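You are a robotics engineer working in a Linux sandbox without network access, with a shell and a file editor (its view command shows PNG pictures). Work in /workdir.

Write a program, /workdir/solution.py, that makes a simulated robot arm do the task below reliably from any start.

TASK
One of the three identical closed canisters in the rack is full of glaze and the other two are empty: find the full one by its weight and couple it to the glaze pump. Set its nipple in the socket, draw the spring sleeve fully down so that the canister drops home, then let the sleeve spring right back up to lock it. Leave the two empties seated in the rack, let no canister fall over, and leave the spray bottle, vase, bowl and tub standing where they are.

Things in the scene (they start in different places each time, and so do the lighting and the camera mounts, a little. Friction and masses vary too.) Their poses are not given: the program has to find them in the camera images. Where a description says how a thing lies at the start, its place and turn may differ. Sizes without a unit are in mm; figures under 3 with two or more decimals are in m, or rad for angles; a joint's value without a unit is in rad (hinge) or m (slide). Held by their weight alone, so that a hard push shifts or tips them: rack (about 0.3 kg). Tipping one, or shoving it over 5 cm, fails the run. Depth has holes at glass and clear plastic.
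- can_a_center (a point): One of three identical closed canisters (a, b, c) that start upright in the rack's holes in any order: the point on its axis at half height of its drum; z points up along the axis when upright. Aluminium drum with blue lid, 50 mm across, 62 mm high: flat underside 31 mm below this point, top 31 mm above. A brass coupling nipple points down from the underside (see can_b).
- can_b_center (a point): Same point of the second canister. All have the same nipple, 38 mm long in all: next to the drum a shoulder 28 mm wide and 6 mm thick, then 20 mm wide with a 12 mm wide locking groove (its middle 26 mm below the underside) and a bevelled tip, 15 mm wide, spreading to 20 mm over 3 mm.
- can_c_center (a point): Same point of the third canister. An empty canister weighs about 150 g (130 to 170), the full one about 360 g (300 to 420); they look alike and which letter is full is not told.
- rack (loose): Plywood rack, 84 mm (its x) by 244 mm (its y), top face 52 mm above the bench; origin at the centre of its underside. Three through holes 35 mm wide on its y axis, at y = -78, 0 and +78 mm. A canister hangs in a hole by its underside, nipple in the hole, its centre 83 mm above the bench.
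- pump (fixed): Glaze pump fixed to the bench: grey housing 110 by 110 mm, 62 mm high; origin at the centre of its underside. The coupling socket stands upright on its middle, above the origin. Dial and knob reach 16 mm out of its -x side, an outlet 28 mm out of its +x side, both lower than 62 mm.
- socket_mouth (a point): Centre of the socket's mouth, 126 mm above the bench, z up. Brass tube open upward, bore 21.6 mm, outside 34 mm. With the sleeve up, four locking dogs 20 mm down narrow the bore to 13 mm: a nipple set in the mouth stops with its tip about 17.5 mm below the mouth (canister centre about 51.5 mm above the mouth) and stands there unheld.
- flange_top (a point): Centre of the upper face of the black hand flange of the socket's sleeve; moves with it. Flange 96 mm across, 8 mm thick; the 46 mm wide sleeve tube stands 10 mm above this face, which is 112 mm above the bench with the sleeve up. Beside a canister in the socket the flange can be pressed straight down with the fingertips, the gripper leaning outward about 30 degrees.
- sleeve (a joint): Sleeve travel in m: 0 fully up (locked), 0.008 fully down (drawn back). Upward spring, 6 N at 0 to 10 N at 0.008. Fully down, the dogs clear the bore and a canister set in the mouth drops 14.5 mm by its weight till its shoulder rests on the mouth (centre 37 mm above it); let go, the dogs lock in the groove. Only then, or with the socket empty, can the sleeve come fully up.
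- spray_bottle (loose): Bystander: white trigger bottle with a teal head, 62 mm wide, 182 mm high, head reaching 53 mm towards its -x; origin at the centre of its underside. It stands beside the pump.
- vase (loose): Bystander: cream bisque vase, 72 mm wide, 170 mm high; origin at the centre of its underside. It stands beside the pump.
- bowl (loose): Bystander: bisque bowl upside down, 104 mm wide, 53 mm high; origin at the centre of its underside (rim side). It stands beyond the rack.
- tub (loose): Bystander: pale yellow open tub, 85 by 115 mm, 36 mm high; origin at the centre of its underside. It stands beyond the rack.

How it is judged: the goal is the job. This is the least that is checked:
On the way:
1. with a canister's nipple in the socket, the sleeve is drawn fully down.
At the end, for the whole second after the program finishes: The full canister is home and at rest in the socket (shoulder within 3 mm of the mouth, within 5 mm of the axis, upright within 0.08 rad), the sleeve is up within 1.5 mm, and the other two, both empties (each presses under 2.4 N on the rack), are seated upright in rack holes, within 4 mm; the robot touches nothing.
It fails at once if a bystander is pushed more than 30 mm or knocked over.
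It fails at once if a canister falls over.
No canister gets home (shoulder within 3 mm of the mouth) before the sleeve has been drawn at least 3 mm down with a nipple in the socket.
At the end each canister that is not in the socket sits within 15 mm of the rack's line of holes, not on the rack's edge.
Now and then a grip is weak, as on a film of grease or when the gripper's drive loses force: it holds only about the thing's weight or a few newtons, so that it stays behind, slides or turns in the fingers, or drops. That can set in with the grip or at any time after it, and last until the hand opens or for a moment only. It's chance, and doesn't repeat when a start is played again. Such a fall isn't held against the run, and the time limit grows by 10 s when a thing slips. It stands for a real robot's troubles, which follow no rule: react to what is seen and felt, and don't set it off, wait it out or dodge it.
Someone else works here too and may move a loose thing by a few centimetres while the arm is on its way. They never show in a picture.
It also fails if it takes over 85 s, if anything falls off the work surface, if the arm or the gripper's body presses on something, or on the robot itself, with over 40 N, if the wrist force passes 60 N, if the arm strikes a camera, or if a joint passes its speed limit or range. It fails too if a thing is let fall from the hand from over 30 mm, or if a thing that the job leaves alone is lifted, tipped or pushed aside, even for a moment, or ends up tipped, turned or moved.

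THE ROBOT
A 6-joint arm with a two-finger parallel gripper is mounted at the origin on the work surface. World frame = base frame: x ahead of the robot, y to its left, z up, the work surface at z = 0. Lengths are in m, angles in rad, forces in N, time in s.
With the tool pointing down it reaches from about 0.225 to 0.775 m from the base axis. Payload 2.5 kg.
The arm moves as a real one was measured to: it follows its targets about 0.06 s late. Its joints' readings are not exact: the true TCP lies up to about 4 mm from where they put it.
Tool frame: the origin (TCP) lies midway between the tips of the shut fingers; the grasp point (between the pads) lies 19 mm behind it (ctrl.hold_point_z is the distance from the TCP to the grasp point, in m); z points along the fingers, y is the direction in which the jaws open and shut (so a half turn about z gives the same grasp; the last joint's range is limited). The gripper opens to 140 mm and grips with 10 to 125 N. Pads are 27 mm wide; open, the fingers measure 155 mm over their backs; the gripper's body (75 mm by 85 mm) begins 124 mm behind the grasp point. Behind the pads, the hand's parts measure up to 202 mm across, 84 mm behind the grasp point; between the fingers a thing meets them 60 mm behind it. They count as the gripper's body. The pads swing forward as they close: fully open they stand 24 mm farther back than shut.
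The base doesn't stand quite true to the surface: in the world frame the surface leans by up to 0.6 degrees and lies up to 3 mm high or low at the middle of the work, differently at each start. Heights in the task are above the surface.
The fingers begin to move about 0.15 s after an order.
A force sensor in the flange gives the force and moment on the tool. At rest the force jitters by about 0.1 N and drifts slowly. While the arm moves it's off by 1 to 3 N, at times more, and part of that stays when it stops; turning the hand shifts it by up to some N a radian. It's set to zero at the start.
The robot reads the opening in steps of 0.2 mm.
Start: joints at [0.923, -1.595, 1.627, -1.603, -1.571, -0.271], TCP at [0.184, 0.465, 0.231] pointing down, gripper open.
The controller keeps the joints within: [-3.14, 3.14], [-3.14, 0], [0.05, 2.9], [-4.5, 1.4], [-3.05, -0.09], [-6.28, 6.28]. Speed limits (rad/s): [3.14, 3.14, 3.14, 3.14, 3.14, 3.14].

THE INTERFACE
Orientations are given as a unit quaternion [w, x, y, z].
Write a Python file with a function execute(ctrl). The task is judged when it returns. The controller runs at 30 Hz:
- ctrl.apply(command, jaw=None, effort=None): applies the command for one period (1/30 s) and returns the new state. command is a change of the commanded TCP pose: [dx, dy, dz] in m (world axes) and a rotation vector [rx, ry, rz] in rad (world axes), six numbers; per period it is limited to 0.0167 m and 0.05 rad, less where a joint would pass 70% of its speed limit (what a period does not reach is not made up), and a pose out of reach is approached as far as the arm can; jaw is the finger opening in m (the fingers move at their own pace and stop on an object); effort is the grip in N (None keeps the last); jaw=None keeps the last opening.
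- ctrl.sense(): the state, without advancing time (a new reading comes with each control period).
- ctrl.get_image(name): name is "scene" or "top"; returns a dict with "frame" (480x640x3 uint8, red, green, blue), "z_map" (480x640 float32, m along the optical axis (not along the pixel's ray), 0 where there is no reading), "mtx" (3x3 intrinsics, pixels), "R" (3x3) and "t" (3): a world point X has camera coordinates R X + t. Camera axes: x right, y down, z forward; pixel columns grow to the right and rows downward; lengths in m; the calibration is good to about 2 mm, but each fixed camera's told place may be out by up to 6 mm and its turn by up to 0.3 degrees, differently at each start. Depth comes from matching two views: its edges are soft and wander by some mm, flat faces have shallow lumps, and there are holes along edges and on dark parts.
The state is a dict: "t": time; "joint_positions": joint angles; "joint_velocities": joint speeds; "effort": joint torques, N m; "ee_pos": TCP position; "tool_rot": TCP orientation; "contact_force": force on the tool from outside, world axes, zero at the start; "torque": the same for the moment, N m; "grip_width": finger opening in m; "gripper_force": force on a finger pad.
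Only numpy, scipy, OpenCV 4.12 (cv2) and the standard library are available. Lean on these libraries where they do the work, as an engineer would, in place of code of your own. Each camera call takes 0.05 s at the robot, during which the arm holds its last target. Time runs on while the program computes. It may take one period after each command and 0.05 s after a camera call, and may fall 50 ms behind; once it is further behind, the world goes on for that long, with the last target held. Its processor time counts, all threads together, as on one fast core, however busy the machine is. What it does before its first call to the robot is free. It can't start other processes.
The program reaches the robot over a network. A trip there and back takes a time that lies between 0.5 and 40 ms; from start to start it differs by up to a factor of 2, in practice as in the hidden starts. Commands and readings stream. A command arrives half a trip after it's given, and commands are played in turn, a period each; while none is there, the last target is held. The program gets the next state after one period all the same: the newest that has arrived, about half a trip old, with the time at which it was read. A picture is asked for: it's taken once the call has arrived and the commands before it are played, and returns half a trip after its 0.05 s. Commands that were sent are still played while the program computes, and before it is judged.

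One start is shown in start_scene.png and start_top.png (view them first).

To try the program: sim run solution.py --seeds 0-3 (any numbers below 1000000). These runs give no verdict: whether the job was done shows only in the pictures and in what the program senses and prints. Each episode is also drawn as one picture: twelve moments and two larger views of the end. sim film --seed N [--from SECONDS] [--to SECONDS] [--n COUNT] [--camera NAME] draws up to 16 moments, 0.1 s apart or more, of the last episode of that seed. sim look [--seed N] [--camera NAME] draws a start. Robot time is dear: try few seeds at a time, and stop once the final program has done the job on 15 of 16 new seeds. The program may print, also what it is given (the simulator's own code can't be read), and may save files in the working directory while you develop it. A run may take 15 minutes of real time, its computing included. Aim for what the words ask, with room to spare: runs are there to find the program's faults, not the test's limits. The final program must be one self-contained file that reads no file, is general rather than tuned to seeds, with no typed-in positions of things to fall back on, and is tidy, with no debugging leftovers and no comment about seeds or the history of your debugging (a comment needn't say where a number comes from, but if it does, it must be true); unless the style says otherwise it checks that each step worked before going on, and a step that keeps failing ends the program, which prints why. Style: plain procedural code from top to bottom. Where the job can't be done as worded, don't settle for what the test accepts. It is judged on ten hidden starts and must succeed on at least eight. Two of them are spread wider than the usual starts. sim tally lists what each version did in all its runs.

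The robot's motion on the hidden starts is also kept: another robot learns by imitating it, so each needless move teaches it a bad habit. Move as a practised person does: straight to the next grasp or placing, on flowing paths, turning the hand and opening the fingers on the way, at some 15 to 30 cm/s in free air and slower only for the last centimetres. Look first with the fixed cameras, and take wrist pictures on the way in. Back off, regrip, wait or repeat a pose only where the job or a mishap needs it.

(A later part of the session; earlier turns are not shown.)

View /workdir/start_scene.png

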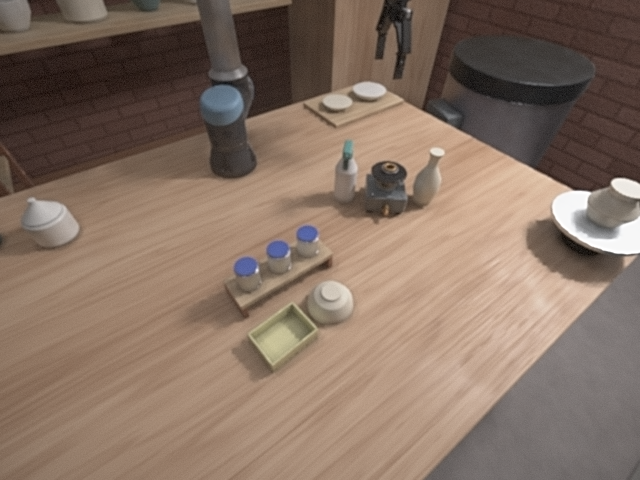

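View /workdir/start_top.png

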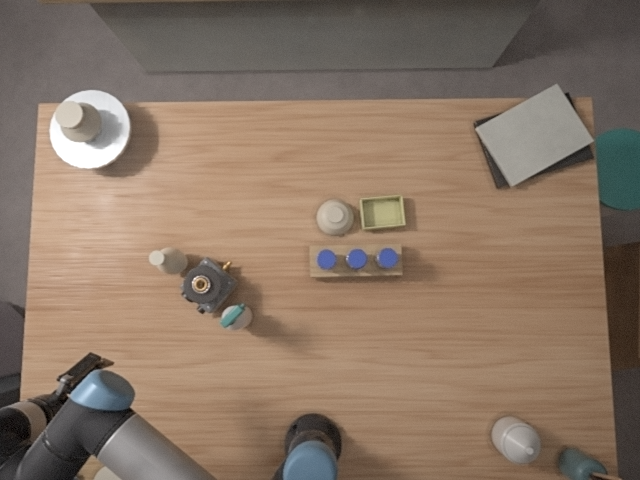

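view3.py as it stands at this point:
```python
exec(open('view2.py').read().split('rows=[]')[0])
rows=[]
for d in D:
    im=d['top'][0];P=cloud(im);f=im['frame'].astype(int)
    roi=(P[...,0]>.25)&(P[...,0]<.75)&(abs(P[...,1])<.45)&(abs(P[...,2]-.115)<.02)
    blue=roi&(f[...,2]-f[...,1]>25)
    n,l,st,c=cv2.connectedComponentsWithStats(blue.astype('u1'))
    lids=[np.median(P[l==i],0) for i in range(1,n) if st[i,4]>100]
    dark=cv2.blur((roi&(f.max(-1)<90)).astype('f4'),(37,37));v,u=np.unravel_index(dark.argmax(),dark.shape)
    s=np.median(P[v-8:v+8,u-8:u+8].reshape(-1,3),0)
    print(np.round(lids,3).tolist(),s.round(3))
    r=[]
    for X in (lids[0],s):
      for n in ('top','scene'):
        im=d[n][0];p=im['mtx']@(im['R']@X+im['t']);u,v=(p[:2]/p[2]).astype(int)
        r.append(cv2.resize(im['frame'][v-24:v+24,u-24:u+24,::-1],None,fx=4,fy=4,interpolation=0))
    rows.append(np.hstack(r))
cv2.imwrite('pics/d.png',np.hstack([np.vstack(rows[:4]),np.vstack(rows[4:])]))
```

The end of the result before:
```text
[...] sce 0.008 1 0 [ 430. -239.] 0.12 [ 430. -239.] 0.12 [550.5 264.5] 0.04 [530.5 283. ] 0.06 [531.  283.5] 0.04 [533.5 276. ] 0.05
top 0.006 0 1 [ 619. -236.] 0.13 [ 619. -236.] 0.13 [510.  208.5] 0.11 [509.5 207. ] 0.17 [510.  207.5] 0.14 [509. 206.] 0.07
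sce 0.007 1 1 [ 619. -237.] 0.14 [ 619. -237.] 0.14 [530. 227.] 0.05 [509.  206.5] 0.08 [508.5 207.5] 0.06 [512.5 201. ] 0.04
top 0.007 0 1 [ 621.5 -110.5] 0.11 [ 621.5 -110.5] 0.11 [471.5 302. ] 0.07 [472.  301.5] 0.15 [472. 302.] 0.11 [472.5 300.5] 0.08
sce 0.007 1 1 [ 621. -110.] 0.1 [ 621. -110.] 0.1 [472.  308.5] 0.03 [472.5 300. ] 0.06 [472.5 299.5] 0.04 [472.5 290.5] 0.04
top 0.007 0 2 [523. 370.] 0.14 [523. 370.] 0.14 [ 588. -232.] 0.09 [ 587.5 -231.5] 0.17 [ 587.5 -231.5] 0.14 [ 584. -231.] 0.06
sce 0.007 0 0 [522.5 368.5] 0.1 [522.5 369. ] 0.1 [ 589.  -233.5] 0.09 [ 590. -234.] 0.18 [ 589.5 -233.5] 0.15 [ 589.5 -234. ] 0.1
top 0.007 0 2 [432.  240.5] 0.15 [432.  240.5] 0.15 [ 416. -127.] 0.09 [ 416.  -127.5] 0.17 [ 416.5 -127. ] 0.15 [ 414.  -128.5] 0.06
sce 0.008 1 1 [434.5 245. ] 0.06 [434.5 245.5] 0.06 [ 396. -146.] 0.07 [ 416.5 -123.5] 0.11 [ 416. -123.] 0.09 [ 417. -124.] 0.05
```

```bash
cd /workdir; cat > p_head.py <<'E'
"""Find the full canister by its weight and couple it to the glaze pump.

The hand leans 30 degrees about its jaw axis throughout. The cameras then see the lid in the fingers,
and after letting go the fingers can slide down either side of the canister on to the sleeve's flange.
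Positions are in the bench frame: the world frame, levelled so that the bench is z = 0.
"""
from types import SimpleNamespace

import cv2
import numpy as np
from scipy.optimize import least_squares
from scipy.spatial import cKDTree
from scipy.spatial.transform import Rotation, Slerp

PERIOD = 1 / 30
UP = np.array([0.0, 0.0, 1.0])
CAMERAS = ("top", "scene")
WORK_MIDDLE = np.array([0.5, 0.0, 0.0])
WORK_AREA = np.array([[0.2, -0.58, -0.03], [0.8, 0.58, 0.3]])

CAN_WIDTH = 0.050
CAN_LENGTH = 0.100       # lid to nipple tip
LID_IN_RACK = 0.114      # heights above the bench
MOUTH = 0.126
FLANGE = 0.112
TIP_ON_DOGS = MOUTH - 0.0175
HOLE_PITCH = 0.078

# Outlines: colour weights, then discs as (radius, depth below the top, thickness, sign).
LID = ((0, -1, 1), [(0.023, 0, 0.003, 1)])
SOCKET = ((1, 0, 0), [(0.023, 0.004, 0, 1), (0.017, 0, 0, 0.5), (0.0108, 0, 0, -1)])

LEAN = np.radians(30)
GRIP_DEPTH = 0.022       # grasp point below the lid
GRIP_FORCE = 40
JAW_WIDE = 0.085
FAST, SLOW = 0.28, 0.06
ACCELERATION = 0.8
TURN_RATE = 1.1


E
cat > p_scene.py <<'E'


def densest(points, radius):
    """Middle of the densest cluster of the given radius, seen from above."""
    tree = cKDTree(points[:, :2])
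    seeds = points[::max(1, len(points) // 200), :2]
    middle = seeds[tree.query_ball_point(seeds, radius, return_length=True).argmax()]
    return points[tree.query_ball_point(middle, radius)].mean(axis=0)


def blue_points(views):
    """The points that have the colour of a lid."""
    blue = [view["frame"][..., 2].astype(np.int16) - view["frame"][..., 1] > 22 for view in views]
    return np.vstack([cloud(dict(view, z_map=view["z_map"] * mask))[0] for view, mask in zip(views, blue)])


def find_lids(views):
    """The lids that stand at rack height."""
    points = blue_points(views)
    points = points[np.abs(points[:, 2] - LID_IN_RACK) < 0.015]
    lids = []
    while len(points) > 25 and len(lids) < 3:
        guess = np.append(densest(points, 0.025)[:2], LID_IN_RACK)
        lid, fit = locate(views, guess, LID, 0.018, 0.001)
        if fit > 0.025:
            lids.append(lid)
        points = points[np.linalg.norm((points - guess)[:, :2], axis=1) > 0.045]
    return np.array(lids).reshape(-1, 3)


def survey(rob):
    """Level both cameras, make them agree, and find the lids and the socket."""
    views = [rob.ctrl.get_image(name) for name in CAMERAS]
    planes = [bench_plane(view) for view in views]
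    fixes = [levelling(plane) for plane in planes]
    rob.level = levelling(np.mean(planes, axis=0) * [1, 1, 0.4])
    top, scene = [corrected(view, fix) for view, fix in zip(views, fixes)]

    lids = find_lids([top])
    points, _ = cloud(top)
    flange = densest(points[np.abs(points[:, 2] - FLANGE - 0.003) < 0.012], 0.048)
    mouth, fit = locate([top], np.append(flange[:2], MOUTH), SOCKET, 0.015)
    if len(lids) < 3 or fit < 0.05:
        raise RuntimeError("the three canisters and the socket are not all in sight")
    marks = [(lid, LID) for lid in lids] + [(mouth, SOCKET)]
    places = np.array([[locate([view], mark, shape, 0.016)[0] for mark, shape in marks] for view in (top, scene)])
    agreed = places.mean(axis=0)
    weights = [1, 1, 1, 3]
    for name, fix, seen in zip(CAMERAS, fixes, places):
        a, b = np.average(agreed, 0, weights), np.average(seen, 0, weights)
        turn = np.sum(np.cross(seen - b, agreed - a)[:, 2]) / np.sum((seen - b)[:, :2] ** 2)
        shift = np.eye(4)
        shift[:3, :3] = Rotation.from_rotvec(turn * UP).as_matrix()
        shift[:3, 3] = agreed[3] - shift[:3, :3] @ seen[3]
        rob.camera_fix[name] = shift @ fix
    return agreed[:3], agreed[3], [corrected(view, rob.camera_fix[name]) for name, view in zip(CAMERAS, views)]


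E
cat > p_move.py <<'E'
# ---------------------------------------------------------------- moving

def unit(v):
    return v / np.linalg.norm(v)


def measured_pose(rob):
    state = rob.ctrl.sense()
    level = Rotation.from_matrix(rob.level[:3, :3])
    return level.apply(state["ee_pos"]) + rob.level[:3, 3], level * Rotation.from_quat(np.roll(state["tool_rot"], -1))


def step(rob, pos=None, rot=None, jaw=None):
    """Command a TCP pose for one period; returns the force on the tool."""
    pos = rob.pos if pos is None else pos
    rot = rob.rot if rot is None else rot
    change = np.array([pos - rob.pos, (rot * rob.rot.inv()).as_rotvec()]) @ rob.level[:3, :3]
    rob.pos, rob.rot = pos, rot
    return np.array(rob.ctrl.apply(change.ravel(), jaw=jaw, effort=GRIP_FORCE)["contact_force"])


def hold(rob, seconds, jaw=None):
    """Stand still; returns the mean force."""
    return np.mean([step(rob, jaw=jaw) for _ in range(round(seconds / PERIOD))], axis=0)


def path(rob, points, rot=None, speed=FAST, end_speed=None, turn=(0, 1), blend=0.06):
    """Poses, one for each period, along the points with rounded corners.

    The hand turns to rot over the given shares of the way; the last 2 cm are taken at end_speed.
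    """
    corners = np.array([rob.pos, *points])
    line = [corners[0]]
    u = np.linspace(0, 1, 30)[:, None]
    for a, b, c in zip(corners, corners[1:], corners[2:]):
        enter, leave = (b + (p - b) * min(0.5, blend / (np.linalg.norm(p - b) + 1e-9)) for p in (a, c))
        line.extend((1 - u) ** 2 * enter + 2 * u * (1 - u) * b + u ** 2 * leave)
    line = np.array([*line, corners[-1]])
    along = np.append(0, np.cumsum(np.linalg.norm(np.diff(line, axis=0), axis=1) + 1e-9))
    s, ds = np.linspace(0, along[-1], 200, retstep=True)
    line = np.column_stack([np.interp(s, along, axis) for axis in line.T])

    swing = ((rob.rot if rot is None else rot) * rob.rot.inv()).as_rotvec()
    share = np.interp(s / s[-1], turn, (0, 1))
    share = share * share * (3 - 2 * share)
    bend = np.linalg.norm(np.gradient(np.gradient(line, ds, axis=0), ds, axis=0), axis=1)
    limit = np.minimum(speed, np.sqrt(1.5 * ACCELERATION / (bend + 1e-6)))
    limit = np.minimum(limit, TURN_RATE / (np.linalg.norm(swing) * np.gradient(share, ds) + 1e-6))
    limit[s > s[-1] - 0.02] = limit[s > s[-1] - 0.02].clip(max=end_speed or speed)
    limit[[0, -1]] = 0
    v = np.sqrt(np.min(limit ** 2 + 2 * ACCELERATION * np.abs(s[:, None] - s), axis=1))
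    times = np.append(0, np.cumsum(2 * ds / (v[1:] + v[:-1])))
    ticks = np.linspace(0, times[-1], int(times[-1] / PERIOD) + 2)[1:]
    places = np.column_stack([np.interp(ticks, times, axis) for axis in line.T])
    turns = Rotation.from_rotvec(np.interp(ticks, times, share)[:, None] * swing) * rob.rot
    return list(zip(places, turns))


def move(rob, points, jaw=None, **how):
    for pos, rot in path(rob, points, **how):
        step(rob, pos, rot, jaw)


def leaning(outward, near, lean=LEAN):
    """Hand orientation with level jaws and the body leaning towards outward; of the two, the one nearer to near."""
    z = -np.sin(lean) * outward - np.cos(lean) * UP
    y = np.cross(UP, outward)
    options = [Rotation.from_matrix(np.column_stack([np.cross(side * y, z), side * y, z])) for side in (1, -1)]
    return min(options, key=lambda rot: (rot * near.inv()).magnitude())


E
cat > p_exp1.py <<'E'
def execute(ctrl):
    rob = SimpleNamespace(ctrl=ctrl, camera_fix={})
    lids, mouth, views = survey(rob)
    rob.pos, rob.rot = measured_pose(rob)
    lids = lids[np.argsort(-lids[:,1])]
    row = unit(lids[0]-lids[2])
    out = row*np.sign(row@(lids[1]-mouth))
    if max(np.linalg.norm((l+0.18*out)[:2]) for l in lids)>0.77: out=-out
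    rot = leaning(out, rob.rot)
    z=rot.apply(UP)
    note('plan',lids=lids,mouth=mouth,out=out,level=rob.level,fix=rob.camera_fix)
    for i in range(3):
        g=lids[i]-GRIP_DEPTH*UP+0.019*z
        if i==0:
            pre=g-0.07*z
            move(rob,[np.append((pre-0.03*z)[:2],0.235),pre],rot=rot,jaw=JAW_WIDE,turn=(0,.8))
            L=find_lids([picture(rob,n) for n in CAMERAS]); print('pre',(L*1e3).round())
            if len(L)==3:
                lids=L[np.argsort(-L[:,1])];g=lids[i]-GRIP_DEPTH*UP+0.019*z
        move(rob,[g],jaw=JAW_WIDE)
        L=find_lids([picture(rob,n) for n in CAMERAS]); print('at',(L*1e3).round())
        note('base');f0=hold(rob,.5)
        note('close');hold(rob,.8,jaw=0.03);f1=hold(rob,.2)
        note('lift');move(rob,[g+0.004*UP],speed=.03);hold(rob,.15);f2=hold(rob,.4)
        [picture(rob,n) for n in CAMERAS]
        print('w',(f1-f0).round(2),(f2-f0).round(2),ctrl.sense()['grip_width'],((measured_pose(rob)[0]-rob.pos)*1e3).round(2))
        if f0[2]-f2[2]>2.3 or i==2: break
        note('down');move(rob,[g],speed=.03);hold(rob,.5,jaw=JAW_WIDE);print('after',(hold(rob,.3)-f0).round(2))
    o2=unit(-mouth*[1,1,0])
    z2=-np.sin(LEAN)*o2-np.cos(LEAN)*UP
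    ang=np.arctan2(np.cross(out,o2)[2],out@o2)
    rot2=Rotation.from_rotvec(ang*UP)*rot
    h=mouth+(0.012+CAN_LENGTH-GRIP_DEPTH)*UP+0.019*z2
    note('carry');move(rob,[np.append(g[:2],.28),np.append(h[:2],.28),h],rot=rot2,turn=(.1,.85))
    hold(rob,.2);note('hover',pos=rob.pos,rot=rob.rot.as_quat())
    V=[picture(rob,n) for n in CAMERAS]
    lid=mouth+(0.012+CAN_LENGTH)*UP
    for vs in ([V[0]],[V[1]],V):
        a,q=locate(vs,lid,LID,.015);print('lid',((a-lid)*1e3).round(1),round(q,3))
    a,q=locate([V[0]],lid,LID,.015)
    move(rob,[rob.pos+lid-a],speed=.05);hold(rob,.2);f0=hold(rob,.2)
    V=[picture(rob,n) for n in CAMERAS]
    note('insert')
    for k in range(60):
        f=step(rob,rob.pos-0.0007*UP)-f0
        if f[2]>5:break
    print('ins',((rob.pos-h)*1e3).round(1),hold(rob,.3)-f0)
    V=[picture(rob,n) for n in CAMERAS]
    if rob.pos[2]>h[2]-0.022: return
    note('open');hold(rob,.5,jaw=.07);f0=hold(rob,.2)
    V=[picture(rob,n) for n in CAMERAS]
    p=rob.pos+0.010*o2;p[2]=FLANGE+0.007+0.012
    note('press');move(rob,[p]);hold(rob,.2);f0=hold(rob,.1)
    for k in range(60):
        f=step(rob,rob.pos-0.0005*UP)-f0
        if f[2]>16:break
    print('press',(rob.pos*1e3).round(1),hold(rob,.5)-f0)
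    V=[picture(rob,n) for n in CAMERAS]
    note('up');move(rob,[rob.pos+.015*UP],speed=.02)
    move(rob,[rob.pos-.12*z2],jaw=.09)
    V=[picture(rob,n) for n in CAMERAS]
E
cat > p_log.py <<'E'

import pickle as _pk, time as _tm, traceback as _tb
_LOG=dict(states=[],imgs=[],notes=[])
_C=[None]
def note(tag,**k):
    _LOG['notes'].append((_C[0].sense()['t'],tag,k))
class _Wrap:
    def __init__(s,c): s.c=c; s.hold_point_z=c.hold_point_z
    def sense(s): return s.c.sense()
    def apply(s,cmd,jaw=None,effort=None):
        st=s.c.apply(cmd,jaw=jaw,effort=effort); _LOG['states'].append(dict(st,cmd=np.array(cmd),jaw=jaw)); return st
    def get_image(s,n):
        v=s.c.get_image(n); _LOG['imgs'].append((s.c.sense()['t'],n,v)); return v
_execute=execute
def execute(ctrl):
    _C[0]=ctrl
    try: _execute(_Wrap(ctrl))
    except Exception: print(_tb.format_exc())
    v=_LOG['imgs'][0][2]
    key='%03d'%(int(abs(v['t']).sum()*1e6)%1000)
    print('LOG',key,'t=%.1f'%ctrl.sense()['t'])
    _pk.dump(_LOG,open('data/r%s.pkl'%key,'wb'))
E
cat p_head.py p_vision.py p_scene.py p_move.py p_exp1.py p_log.py > dev.py; sim run dev.py --seeds 0-2; ls pics pics/*/
```

```text
seed 0: ran (12.74 s, 0.07 s of it while the program computed)
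  peaks (forces smoothed over 0.04 s; joint_speed as a share of its limit): {'wrist_N': 8.39, 'joint_speed': 0.64}
  printed:
    pre [[ 430. -239.  114.]
     [ 444. -315.  114.]
     [ 416. -162.  114.]]
    at [[ 430. -238.  114.]
     [ 444. -316.  114.]
     [ 417. -162.  114.]]
    w [-0.71 -0.18  6.53] [-0.08  0.2  -4.33] 0.04875 [-0.1   0.   -0.18]
    lid [ 3.  -0.5  0. ] 0.117
    lid [0.5 0.5 0. ] 0.032
    lid [ 2.5 -0.5  0. ] 0.074
    ins [ -3.    0.5 -11.2] [-0.62371318 -0.0874695   8.28514751]
    LOG 630 t=11.4
seed 1: ran (26.01 s, 0.14 s of it while the program computed)
  peaks (forces smoothed over 0.04 s; joint_speed as a share of its limit): {'wrist_N': 25.48, 'joint_speed': 0.39}
  printed:
    pre [[463. 426. 114.]
     [451. 271. 114.]
     [458. 352. 114.]]
    at [[450. 272. 114.]
     [458. 350. 114.]
     [463. 426. 114.]]
    w [ 0.18 -0.1   2.65] [ 0.13 -0.14 -2.12] 0.048945 [-0.1  -0.09 -0.21]
    after [0.15 0.03 0.1 ]
    at [[461. 426. 114.]
     [457. 348. 114.]
     [451. 274. 114.]]
    w [ 0.18 -0.02  3.09] [-0.35 -0.24 -1.52] 0.048945 [-0.09 -0.07 -0.16]
    after [-0.2  -0.39  0.27]
    at [[455. 349. 114.]
     [461. 425. 114.]
     [451. 271. 114.]]
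    w [ 0.34 -0.34  0.43] [ 0.01 -0.38  0.25] 0.04875 [ 0.09 -0.01  0.06]
    lid [ -5. -15.   0.] 0.017
    lid [-8.5  8.5  0. ] 0.004
    lid [ -5.5 -15.    0. ] 0.009
    ins [  5.  15. -42.] [-0.15927136 -0.03751832  0.24253693]
    press [ 406.6 -137.6  120.5] [-12.3677748    6.31557889  21.11450009]
    LOG 817 t=24.7
seed 2: ran (16.62 s, 0.07 s of it while the program computed)
  peaks (forces smoothed over 0.04 s; joint_speed as a share of its limit): {'wrist_N': 7.35, 'joint_speed': 0.49}
  printed:
    pre [[ 644.  -61.  114.]
     [ 592. -204.  114.]
     [ 618. -132.  114.]]
    at [[ 644.  -61.  114.]
     [ 591. -204.  114.]
     [ 617. -132.  114.]]
    w [-0.29 -0.15  3.15] [-0.03  0.13 -2.09] 0.048945 [-0.1  -0.   -0.15]
    after [-0.16  0.02 -0.19]
    at [[ 617. -133.  114.]
     [ 643.  -60.  114.]
     [ 591. -204.  114.]]
    w [-0.36 -0.32  3.48] [-0.16 -0.24 -4.01] 0.04875 [-0.24  0.02 -0.36]
    lid [0.  1.5 0. ] 0.098
    lid [-5.5 -2.   0. ] 0.054
    lid [-1.5  1.   0. ] 0.069
    ins [  0.   -1.5 -13.3] [-2.14374146 -0.06970166 10.58377516]
    LOG 293 t=15.3
seed 0 drawn, picture: /workdir/pics/film_11_0.png
seed 1 drawn, picture: /workdir/pics/film_11_1.png
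seed 2 drawn, picture: /workdir/pics/film_11_2.png
3 run
pics:
all_scene.png
all_top.png
d.png
film_11_0.png
film_11_1.png
film_11_2.png
ls: cannot access 'pics/*/': No such file or directory
```

View /workdir/pics/film_11_0.png

View /workdir/pics/film_11_1.png

```bash
cd /workdir; cat > lg.py <<'E'
import pickle,sys,numpy as np,cv2
np.set_printoptions(precision=2,suppress=True,linewidth=200)
def load(k): return pickle.load(open(f'data/r{k}.pkl','rb'))
def dump(L,a,b,e=1):
    for s in L['states'][::e]:
        if a<=s['t']<=b: print('%.2f'%s['t'],(s['ee_pos']*1e3).round(1),s['contact_force'],s['torque'],'%.1f %.0f'%(s['grip_width']*1e3,s['gripper_force']))
def crops(L,X,idx,half=45,f=4):
    r=[]
    for i in idx:
        t,n,im=L['imgs'][i];p=im['mtx']@(im['R']@X+im['t']);u,v=(p[:2]/p[2]).astype(int)
        c=cv2.resize(cv2.getRectSubPix(im['frame'][...,::-1].copy(),(2*half,2*half),(float(u),float(v))),None,fx=f,fy=f,interpolation=cv2.INTER_CUBIC)
        cv2.putText(c,'%.1f'%t,(5,20),0,.6,(0,0,255),2);r.append(c)
    return r
if __name__=='__main__':
    L=load(sys.argv[1]);print([(round(t,2),n) for t,n,_ in L['notes']])
    if len(sys.argv)>2: dump(L,*map(float,sys.argv[2:4]),*map(int,sys.argv[4:]))
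E
python3 lg.py 630 0 12 2; python3 lg.py 817
python3 - <<'E'
from lg import *
rows=[]
for k in ('630','293'):
    L=load(k);m=L['notes'][0][2]['mouth']+[0,0,.06];n=len(L['imgs'])
    rows.append(np.hstack(crops(L,L['notes'][0][2]['lids'][1],[4,5],half=50)+crops(L,m,[n-2,n-1],half=50)))
L=load('817');n=len(L['imgs']);m=L['notes'][0][2]['mouth']+[0,0,.03]
rows.append(np.hstack(crops(L,L['notes'][0][2]['lids'][2],[14,15],half=50)+crops(L,m,[n-4,n-3],half=50)))
cv2.imwrite('pics/d.png',np.vstack(rows))
E
```

View /workdir/pics/d.png

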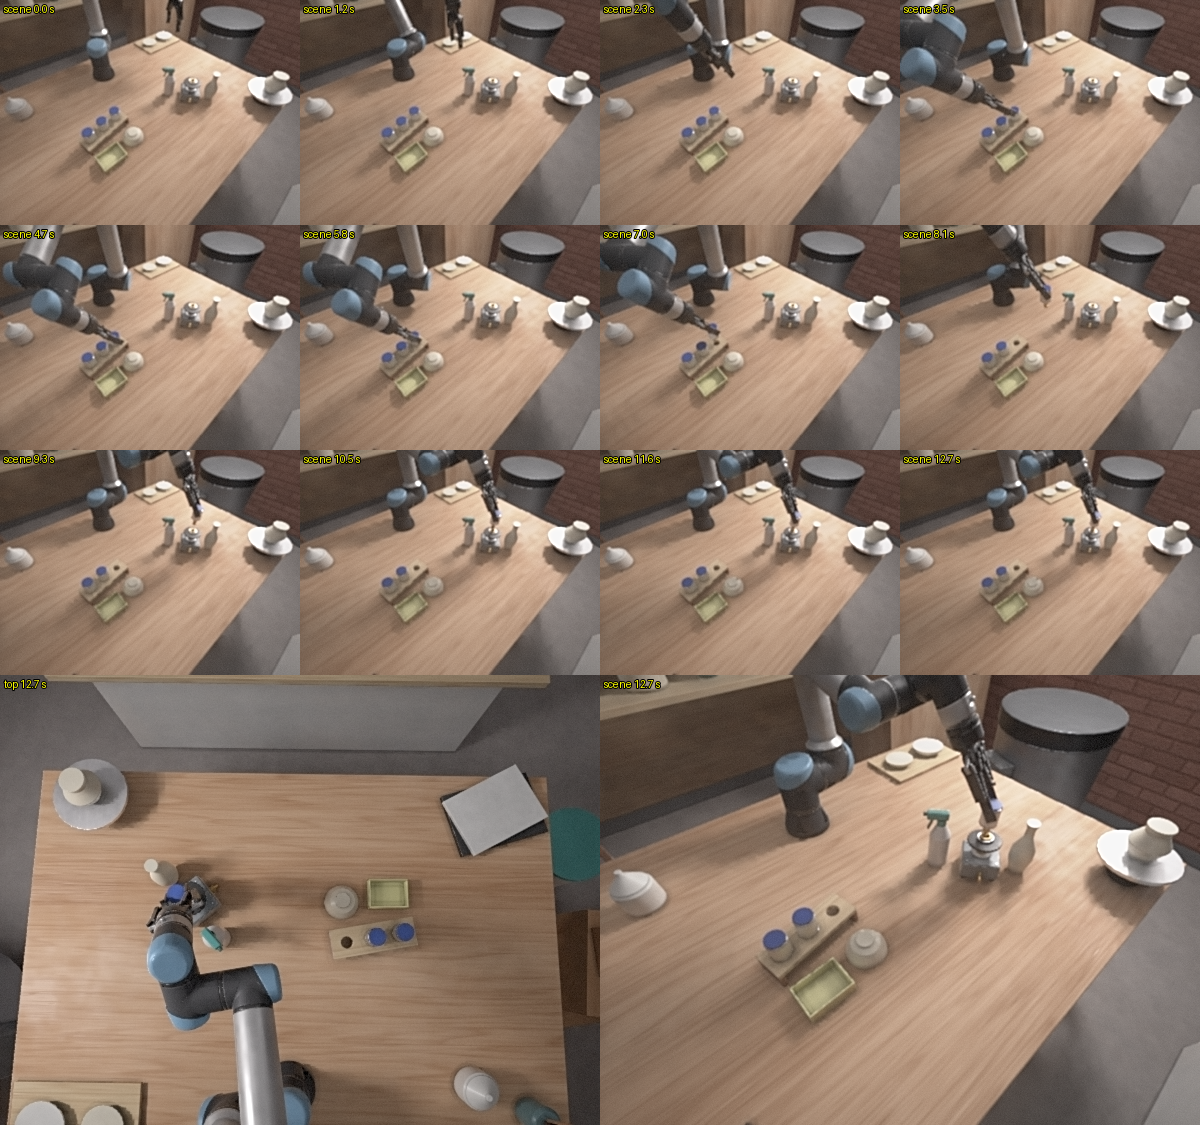

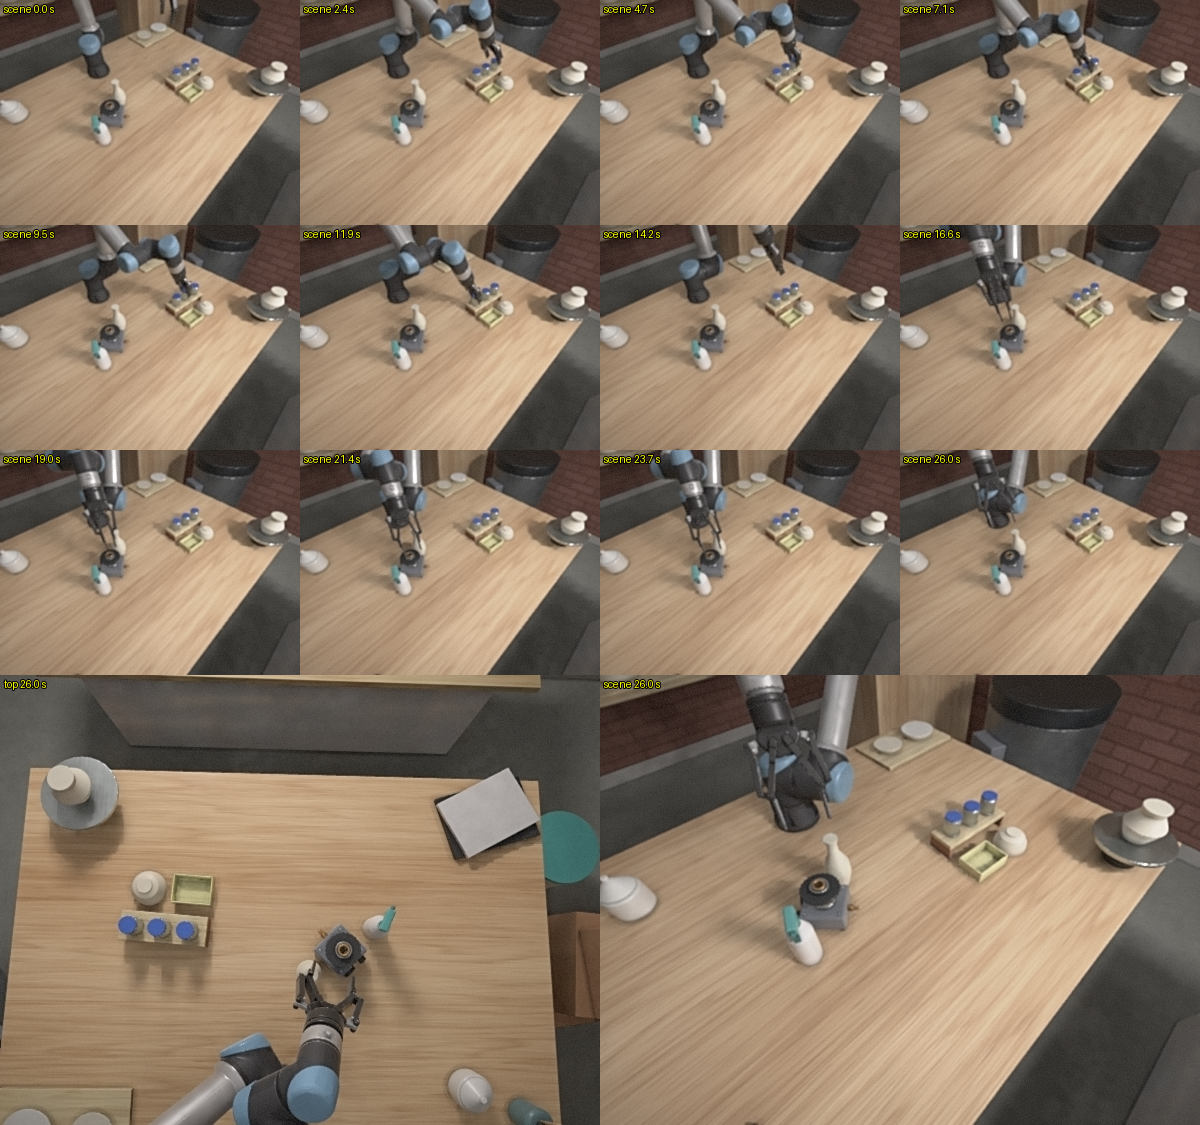

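```text
[(0.17, 'plan'), (4.24, 'base'), (4.74, 'close'), (5.74, 'lift'), (6.59, 'carry'), (9.72, 'hover'), (10.49, 'insert')]
0.21 [184.  464.9 231.2] [-0.36  1.01  0.22] [0.11 0.01 0.  ] 140.0 0
0.28 [184.6 463.3 231.2] [-0.08 -0.01 -0.09] [ 0.02  0.   -0.01] 140.0 0
0.34 [185.7 459.9 231.1] [-1.02  2.31  0.28] [0.22 0.06 0.03] 139.0 0
0.41 [188.3 452.9 231.2] [-1.3   1.64  0.03] [ 0.19  0.06 -0.  ] 123.8 0
0.47 [192.  442.4 231.2] [-0.08  1.58 -0.72] [ 0.23  0.06 -0.  ] 107.2 0
0.54 [197.  428.7 231.4] [-1.25  1.87 -1.42] [0.18 0.08 0.01] 90.7 0
0.61 [203.  412.1 231.5] [-1.27  1.15  0.29] [0.04 0.02 0.01] 85.0 0
0.68 [209.3 394.6 231.7] [-1.94  1.17  0.49] [0.01 0.05 0.01] 85.0 0
0.74 [215.6 377.1 231.9] [-2.25  0.19  0.15] [-0.03  0.03  0.  ] 85.0 0
0.81 [221.8 359.6 232.1] [-1.88  0.34  0.21] [-0.07  0.04 -0.02] 85.0 0
0.88 [228.1 342.2 232.2] [-1.19  0.69  0.03] [-0.07  0.06 -0.  ] 85.0 0
0.94 [234.3 324.7 232.3] [-1.69 -0.27  0.08] [-0.1   0.05  0.01] 85.0 0
1.01 [240.6 307.3 232.5] [-0.8   1.18  0.51] [-0.12  0.07  0.01] 85.0 0
1.07 [246.9 289.8 232.6] [-1.82  1.75  1.33] [-0.17  0.08  0.01] 85.0 0
1.14 [253.1 272.4 232.8] [-1.58  1.38  1.47] [-0.22  0.1   0.02] 85.0 0
1.21 [259.4 254.9 232.9] [-1.19  1.73  1.23] [-0.25  0.09  0.03] 85.0 0
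1.27 [265.6 237.5 233. ] [-2.86  0.66  1.95] [-0.29  0.1   0.03] 85.0 0
1.34 [271.9 220.  233.2] [-3.01  1.11  0.78] [-0.33  0.11  0.02] 85.0 0
1.41 [278.2 202.6 233.4] [-2.94  1.65  1.82] [-0.39  0.11  0.03] 85.0 0
1.48 [284.5 185.1 233.5] [-3.07  0.79  2.8 ] [-0.43  0.12  0.05] 85.0 0
1.54 [290.8 167.6 233.6] [-3.67  1.32  2.73] [-0.47  0.13  0.04] 85.0 0
1.61 [297.1 150.2 233.7] [-3.45  1.65  3.75] [-0.52  0.11  0.05] 85.0 0
1.68 [303.4 132.7 233.9] [-4.07 -0.26  3.34] [-0.56  0.13  0.07] 85.0 0
1.74 [309.7 115.3 234. ] [-3.6   0.55  3.76] [-0.6   0.1   0.07] 85.0 0
1.81 [315.9  97.8 234.1] [-4.57  0.58  3.09] [-0.65  0.11  0.06] 85.0 0
1.88 [322.2  80.4 234.3] [-4.18 -0.16  4.05] [-0.66  0.1   0.07] 85.0 0
1.94 [328.5  62.9 234.4] [-3.49 -0.21  3.83] [-0.7   0.12  0.07] 85.0 0
2.01 [334.7  45.5 234.5] [-4.44 -0.76  4.51] [-0.74  0.1   0.09] 85.0 0
2.08 [341.   28.  234.7] [-5.13 -0.52  4.31] [-0.76  0.09  0.09] 85.0 0
2.14 [347.3  10.6 234.8] [-5.95  0.31  4.91] [-0.8   0.08  0.09] 85.0 0
2.21 [353.5  -6.8 234.9] [-7.08 -0.74  5.  ] [-0.81  0.09  0.1 ] 85.0 0
2.27 [359.8 -24.3 235.1] [-4.92 -0.13  5.47] [-0.85  0.06  0.11] 85.0 0
2.34 [366.  -41.7 235.2] [-5.17 -0.11  4.94] [-0.88  0.05  0.11] 85.0 0
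2.41 [372.3 -59.2 235.3] [-5.08 -0.96  4.88] [-0.88  0.05  0.1 ] 85.0 0
2.48 [378.6 -76.6 235.4] [-6.37 -0.71  5.01] [-0.9   0.05  0.11] 85.0 0
2.54 [384.9 -94.1 235.6] [-7.29 -1.27  5.44] [-0.9   0.05  0.12] 85.0 0
2.61 [ 391.1 -111.5  235.7] [-5.96 -1.46  4.93] [-0.92  0.05  0.11] 85.0 0
2.67 [ 397.4 -129.   235.8] [-5.65 -0.65  4.94] [-0.91  0.05  0.12] 85.0 0
2.74 [ 403.7 -146.4  235.9] [-5.61  0.05  4.59] [-0.87  0.07  0.13] 85.0 0
2.81 [ 410.  -163.7  234.5] [-5.34 -1.92  6.35] [-0.93  0.02  0.11] 85.0 0
2.88 [ 415.4 -178.5  229.6] [-4.99 -3.07  6.6 ] [-1.   -0.02  0.09] 85.0 0
2.94 [ 419.2 -188.7  221.5] [-4.51 -1.96  6.74] [-1.   0.   0.1] 85.0 0
3.01 [ 421.6 -194.5  210.2] [-6.46 -3.68  7.31] [-0.97  0.02  0.1 ] 85.0 0
3.08 [ 422.6 -196.   195.3] [-5.24 -1.61  7.54] [-0.95  0.01  0.09] 85.0 0
3.14 [ 422.2 -193.9  178.1] [-5.9  -1.54  5.16] [-0.97  0.04  0.13] 85.0 0
3.21 [ 421.6 -191.2  163.1] [-6.27 -1.76  4.64] [-0.95  0.04  0.13] 85.0 0
3.27 [ 421.2 -189.3  151.6] [-5.75 -1.14  5.13] [-0.93  0.05  0.14] 85.0 0
3.34 [ 420.9 -188.   143.6] [-5.84 -1.67  4.08] [-0.97  0.03  0.11] 85.0 0
3.41 [ 420.8 -187.4  139.6] [-6.46 -1.53  5.59] [-0.91  0.07  0.13] 85.0 0
3.59 [ 420.9 -187.2  137.4] [-6.14 -1.34  6.48] [-0.89  0.05  0.13] 85.0 0
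3.66 [ 420.8 -186.1  135.4] [-6.01 -2.24  6.46] [-0.9   0.06  0.11] 85.0 0
3.73 [ 420.4 -183.4  130.5] [-6.41 -2.22  6.76] [-0.91  0.04  0.11] 85.0 0
3.79 [ 419.6 -178.8  122.5] [-5.69 -2.62  7.05] [-0.9   0.07  0.12] 85.0 0
3.86 [ 418.5 -172.6  111.6] [-5.56 -1.85  6.36] [-0.9   0.06  0.11] 85.0 0
3.92 [ 417.1 -165.4   99.3] [-6.45 -0.65  4.57] [-0.89  0.07  0.13] 85.0 0
3.99 [ 415.9 -159.5   89.3] [-6.15 -0.1   5.37] [-0.89  0.07  0.12] 85.0 0
4.06 [ 415.2 -155.4   82.3] [-5.84 -0.97  5.48] [-0.89  0.05  0.12] 85.0 0
4.12 [ 414.8 -153.1   78.4] [-5.79 -1.58  4.74] [-0.91  0.04  0.12] 85.0 0
4.31 [ 414.9 -152.7   77.3] [-5.58 -1.43  5.45] [-0.9   0.03  0.11] 85.0 0
4.38 [ 414.9 -152.7   77.3] [-5.61 -1.39  5.7 ] [-0.88  0.06  0.13] 85.0 0
4.44 [ 414.9 -152.8   77.3] [-5.6  -1.43  5.65] [-0.89  0.04  0.13] 85.0 0
4.51 [ 414.9 -152.8   77.3] [-5.72 -1.51  5.55] [-0.9   0.06  0.11] 85.0 0
4.58 [ 414.9 -152.7   77.3] [-5.75 -1.34  5.58] [-0.9   0.05  0.11] 85.0 0
4.64 [ 414.9 -152.8   77.3] [-5.6  -1.49  5.69] [-0.9   0.04  0.12] 85.0 0
4.71 [ 414.9 -152.7   77.3] [-5.74 -1.41  5.64] [-0.91  0.07  0.12] 85.0 0
4.78 [ 414.9 -152.8   77.3] [-5.8  -1.5   5.66] [-0.91  0.06  0.12] 85.0 0
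4.84 [ 414.9 -152.8   77.3] [-5.72 -1.19  5.76] [-0.89  0.04  0.11] 85.0 0
4.91 [ 414.9 -152.8   77.3] [-5.44 -1.46  5.43] [-0.89  0.04  0.11] 84.0 0
4.97 [ 414.9 -152.8   77.3] [-5.72 -1.39  5.3 ] [-0.9   0.06  0.12] 68.8 0
5.04 [ 414.9 -152.8   77.3] [-5.89 -1.61  5.54] [-0.9   0.05  0.12] 52.3 0
5.11 [ 415.  -152.8   77.6] [-6.58 -1.54 12.07] [0.13 0.25 0.22] 48.8 39
5.17 [ 415.  -152.8   77.6] [-6.63 -1.64 12.23] [0.15 0.3  0.24] 48.8 39
5.24 [ 415.  -152.8   77.6] [-6.61 -1.6  12.18] [0.14 0.28 0.25] 48.8 39
5.31 [ 415.  -152.8   77.6] [-6.55 -1.61 12.05] [0.13 0.28 0.24] 48.8 39
5.38 [ 415.  -152.8   77.6] [-6.5  -1.48 12.15] [0.15 0.28 0.25] 48.8 39
5.44 [ 415.  -152.8   77.6] [-6.74 -1.49 12.34] [0.15 0.28 0.25] 48.8 39
5.51 [ 415.  -152.8   77.6] [-6.53 -1.59 12.27] [0.15 0.26 0.24] 48.8 39
5.58 [ 415.  -152.8   77.6] [-6.42 -1.55 11.9 ] [0.15 0.29 0.24] 48.8 39
5.64 [ 415.  -152.8   77.6] [-6.46 -1.57 12.12] [0.16 0.29 0.24] 48.8 39
5.71 [ 415.  -152.8   77.6] [-6.45 -1.62 12.21] [0.15 0.28 0.24] 48.8 39
5.78 [ 415.  -152.8   77.6] [-6.3  -1.64 11.73] [0.05 0.22 0.22] 48.8 39
5.84 [ 414.8 -152.7   78. ] [-5.47 -1.71  0.89] [-1.58 -0.09  0.12] 48.8 40
5.91 [ 414.7 -152.7   79.4] [-5.63 -1.54  1.53] [-1.52 -0.08  0.12] 48.8 40
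5.97 [ 414.8 -152.8   80.9] [-5.68 -1.56  2.27] [-1.48 -0.06  0.12] 48.8 40
6.04 [ 414.8 -152.8   81.2] [-5.68 -1.38  1.52] [-1.5  -0.08  0.11] 48.8 40
6.11 [ 414.8 -152.8   81.2] [-5.8  -1.31  1.46] [-1.52 -0.06  0.12] 48.8 40
6.17 [ 414.8 -152.8   81.1] [-5.78 -1.24  1.33] [-1.53 -0.08  0.12] 48.8 40
6.24 [ 414.8 -152.8   81.1] [-5.87 -0.95  1.21] [-1.51 -0.08  0.12] 48.8 40
6.31 [ 414.8 -152.8   81.1] [-5.85 -1.25  1.18] [-1.52 -0.07  0.13] 48.8 40
6.38 [ 414.8 -152.8   81.1] [-5.61 -1.15  1.1 ] [-1.53 -0.07  0.12] 48.8 40
6.44 [ 414.8 -152.8   81.1] [-5.82 -1.13  1.26] [-1.52 -0.08  0.13] 48.8 40
6.62 [ 414.7 -152.7   81.2] [-5.85 -1.32  0.61] [-1.61 -0.11  0.1 ] 48.8 40
6.69 [ 414.7 -152.7   82.7] [-5.17 -1.08  0.94] [-1.57 -0.1   0.11] 48.8 40
6.76 [ 414.6 -152.6   86.3] [-6.08 -1.42 -0.33] [-1.69 -0.1   0.12] 48.8 40
6.83 [ 414.6 -152.7   93.8] [-5.11 -1.53 -0.17] [-1.67 -0.11  0.11] 48.8 40
6.89 [ 414.6 -152.8  105. ] [-5.73 -1.7   1.03] [-1.67 -0.11  0.13] 48.8 40
6.96 [ 414.7 -152.9  119.7] [-6.37 -1.63  0.16] [-1.67 -0.11  0.13] 48.8 40
7.03 [ 414.8 -153.1  137.4] [-5.74 -1.91  0.98] [-1.59 -0.09  0.13] 48.8 40
7.09 [ 415.  -153.3  156.1] [-6.2  -0.76  1.93] [-1.52 -0.09  0.1 ] 48.8 40
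7.16 [ 415.1 -153.4  174.8] [-4.9  0.1  2.9] [-1.54 -0.1   0.11] 48.8 40
7.22 [ 415.2 -153.6  193.4] [-5.19 -0.97  1.1 ] [-1.54 -0.08  0.11] 48.8 40
7.29 [ 415.2 -153.7  211.9] [-5.98 -1.5   0.69] [-1.56 -0.03  0.1 ] 48.8 40
7.36 [ 415.4 -153.3  230.4] [-4.83 -2.32  2.03] [-1.7   0.06  0.13] 48.8 40
7.42 [ 416.5 -150.1  248.2] [-6.02 -1.95  3.05] [-1.65  0.14  0.14] 48.8 40
7.49 [ 418.7 -143.   262.5] [-5.03 -2.03  4.12] [-1.6   0.19  0.14] 48.8 40
7.56 [ 421.7 -132.3  272.7] [-3.88 -2.35  2.71] [-1.66  0.25  0.13] 48.8 40
7.62 [ 426.  -117.4  279.1] [-4.14 -2.09  2.13] [-1.55  0.22  0.08] 48.8 40
7.69 [431.  -99.8 281.7] [-3.76 -0.79  3.18] [-1.44  0.27  0.06] 48.8 40
7.76 [435.8 -81.7 282. ] [-2.88 -0.47  2.54] [-1.47  0.36  0.06] 48.8 40
7.83 [440.8 -63.8 282.1] [-1.54 -0.17  1.12] [-1.47  0.44  0.04] 48.8 40
7.89 [445.8 -45.9 282.1] [-0.47 -0.27  2.37] [-1.44  0.52  0.04] 48.8 40
7.96 [450.8 -28.  282.2] [-0.9  -0.91  1.59] [-1.42  0.61  0.03] 48.8 40
8.03 [455.8 -10.1 282.3] [-0.17 -1.19  0.56] [-1.38  0.68  0.03] 48.8 40
8.09 [460.9   7.8 282.4] [ 0.2  -1.04  2.32] [-1.33  0.76  0.  ] 48.8 40
8.16 [465.9  25.6 282.5] [ 0.19 -2.05  1.62] [-1.3   0.83 -0.02] 48.8 40
8.22 [470.9  43.5 282.6] [-0.83 -5.93 -1.72] [-2.44  1.38 -0.16] 47.4 43
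8.29 [475.9  61.4 282.6] [ 3.33 -2.34  1.16] [-1.18  0.95 -0.04] 47.4 43
8.36 [480.9  79.2 282.7] [ 2.32 -4.42  1.86] [-1.13  1.01 -0.08] 47.4 43
8.43 [485.9  97.1 282.8] [ 3.16 -3.35  2.32] [-1.08  1.04 -0.08] 47.4 43
8.49 [490.9 115.  282.8] [ 3.27 -2.73  2.32] [-1.03  1.09 -0.08] 47.4 43
8.56 [495.9 132.9 282.9] [ 4.05 -4.19  1.57] [-0.97  1.1  -0.1 ] 47.4 43
8.62 [500.9 150.9 283.1] [ 4.4  -5.22  0.66] [-0.92  1.15 -0.09] 47.4 43
8.69 [505.9 168.8 283.1] [ 4.47 -4.26  1.46] [-0.88  1.18 -0.12] 47.4 43
8.76 [510.9 186.7 283.2] [ 6.65 -3.56  1.67] [-0.84  1.18 -0.12] 47.4 43
8.82 [516.  204.6 283.3] [ 5.12 -3.8  -0.05] [-0.8   1.19 -0.12] 47.4 43
8.89 [521.  222.5 283.4] [ 4.78 -5.17  1.6 ] [-0.78  1.18 -0.12] 47.4 43
8.96 [526.1 240.4 283. ] [ 4.95 -5.31  2.5 ] [-0.73  1.13 -0.12] 47.4 43
9.03 [531.1 257.8 280.2] [ 5.82 -3.37  4.13] [-0.49  0.98 -0.04] 47.4 43
9.09 [535.  271.9 273.8] [ 5.37 -2.94  3.69] [-0.37  0.97  0.01] 47.4 43
9.16 [537.5 281.2 264.3] [ 6.5  -2.3   3.44] [-0.41  0.97 -0.03] 47.4 43
9.22 [538.9 286.  251.8] [ 5.49 -2.66  2.7 ] [-0.42  0.98 -0.02] 47.4 43
9.29 [539.  287.1 236.5] [ 6.27 -4.05  0.51] [-0.76  1.19 -0.12] 47.4 43
9.36 [538.7 287.  222.6] [ 5.83 -3.53  0.4 ] [-0.85  1.29 -0.16] 47.4 43
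9.43 [538.7 286.9 212.5] [ 5.55 -3.96  1.34] [-0.85  1.27 -0.15] 47.4 43
9.49 [538.6 286.9 206.3] [ 5.24 -4.16  0.33] [-0.86  1.29 -0.14] 47.4 43
9.56 [538.7 286.9 203.7] [ 5.99 -4.    1.3 ] [-0.78  1.16 -0.14] 47.4 43
9.62 [538.8 286.9 202.9] [ 5.62 -4.11  1.88] [-0.81  1.21 -0.15] 47.4 43
9.69 [538.9 287.  203.1] [ 5.6  -4.18  2.06] [-0.77  1.15 -0.15] 47.4 43
9.88 [538.9 287.  203.2] [ 5.74 -4.31  1.96] [-0.78  1.1  -0.15] 47.4 43
9.94 [538.  287.  203.2] [ 6.14 -4.21  1.71] [-0.8   1.06 -0.18] 47.4 43
10.01 [536.3 287.4 203.2] [ 4.59 -4.12  1.35] [-0.78  1.29 -0.11] 47.4 43
10.07 [535.8 287.5 203.3] [ 5.28 -4.22  1.85] [-0.78  1.18 -0.14] 47.4 43
10.14 [535.9 287.5 203.3] [ 5.47 -4.1   1.7 ] [-0.8   1.18 -0.16] 47.4 43
10.21 [535.9 287.5 203.3] [ 5.65 -4.15  1.56] [-0.79  1.17 -0.15] 47.4 43
10.28 [535.9 287.5 203.3] [ 5.66 -4.36  1.75] [-0.8   1.16 -0.14] 47.4 43
10.34 [535.9 287.5 203.3] [ 5.68 -4.26  1.65] [-0.78  1.16 -0.14] 47.4 43
10.53 [535.9 287.5 203.2] [ 5.52 -4.36  2.03] [-0.78  1.16 -0.14] 47.4 43
10.59 [536.  287.5 202.5] [ 5.85 -4.1   2.25] [-0.79  1.13 -0.14] 47.4 43
10.66 [535.9 287.5 201. ] [ 6.18 -4.69  2.07] [-0.78  1.15 -0.16] 47.4 43
10.72 [535.9 287.5 199.5] [ 5.7  -4.43  2.13] [-0.79  1.16 -0.14] 47.4 43
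10.79 [535.9 287.5 198.1] [ 5.05 -4.53  2.14] [-0.78  1.15 -0.13] 47.4 43
10.86 [535.9 287.5 196.7] [ 5.45 -4.22  2.16] [-0.76  1.16 -0.13] 47.4 43
10.93 [535.9 287.5 195.3] [ 5.59 -4.27  1.7 ] [-0.78  1.16 -0.13] 47.4 43
10.99 [535.9 287.5 193.9] [ 5.34 -4.1   1.83] [-0.76  1.14 -0.15] 47.4 43
11.06 [536.3 287.7 193.4] [ 4.35 -4.68 12.03] [-0.13  0.31 -0.09] 47.4 44
11.12 [536.5 287.7 193.3] [ 5.08 -4.45 10.  ] [-0.19  0.19 -0.12] 47.4 44
11.19 [536.5 287.7 193.3] [ 5.23 -4.19  9.49] [-0.2   0.19 -0.15] 47.4 43
11.26 [536.5 287.7 193.3] [ 5.22 -4.41  9.38] [-0.2   0.19 -0.14] 47.4 43
11.32 [536.5 287.7 193.3] [ 5.2  -4.17  9.31] [-0.2   0.18 -0.14] 47.4 43
[(0.2, 'plan'), (2.77, 'base'), (3.27, 'close'), (4.27, 'lift'), (5.12, 'down'), (6.87, 'base'), (7.37, 'close'), (8.37, 'lift'), (9.22, 'down'), (11.0, 'base'), (11.5, 'close'), (12.5, 'lift'), (13.35, 'carry'), (16.65, 'hover'), (17.68, 'insert'), (20.1, 'open'), (20.93, 'press'), (22.94, 'up')]
```

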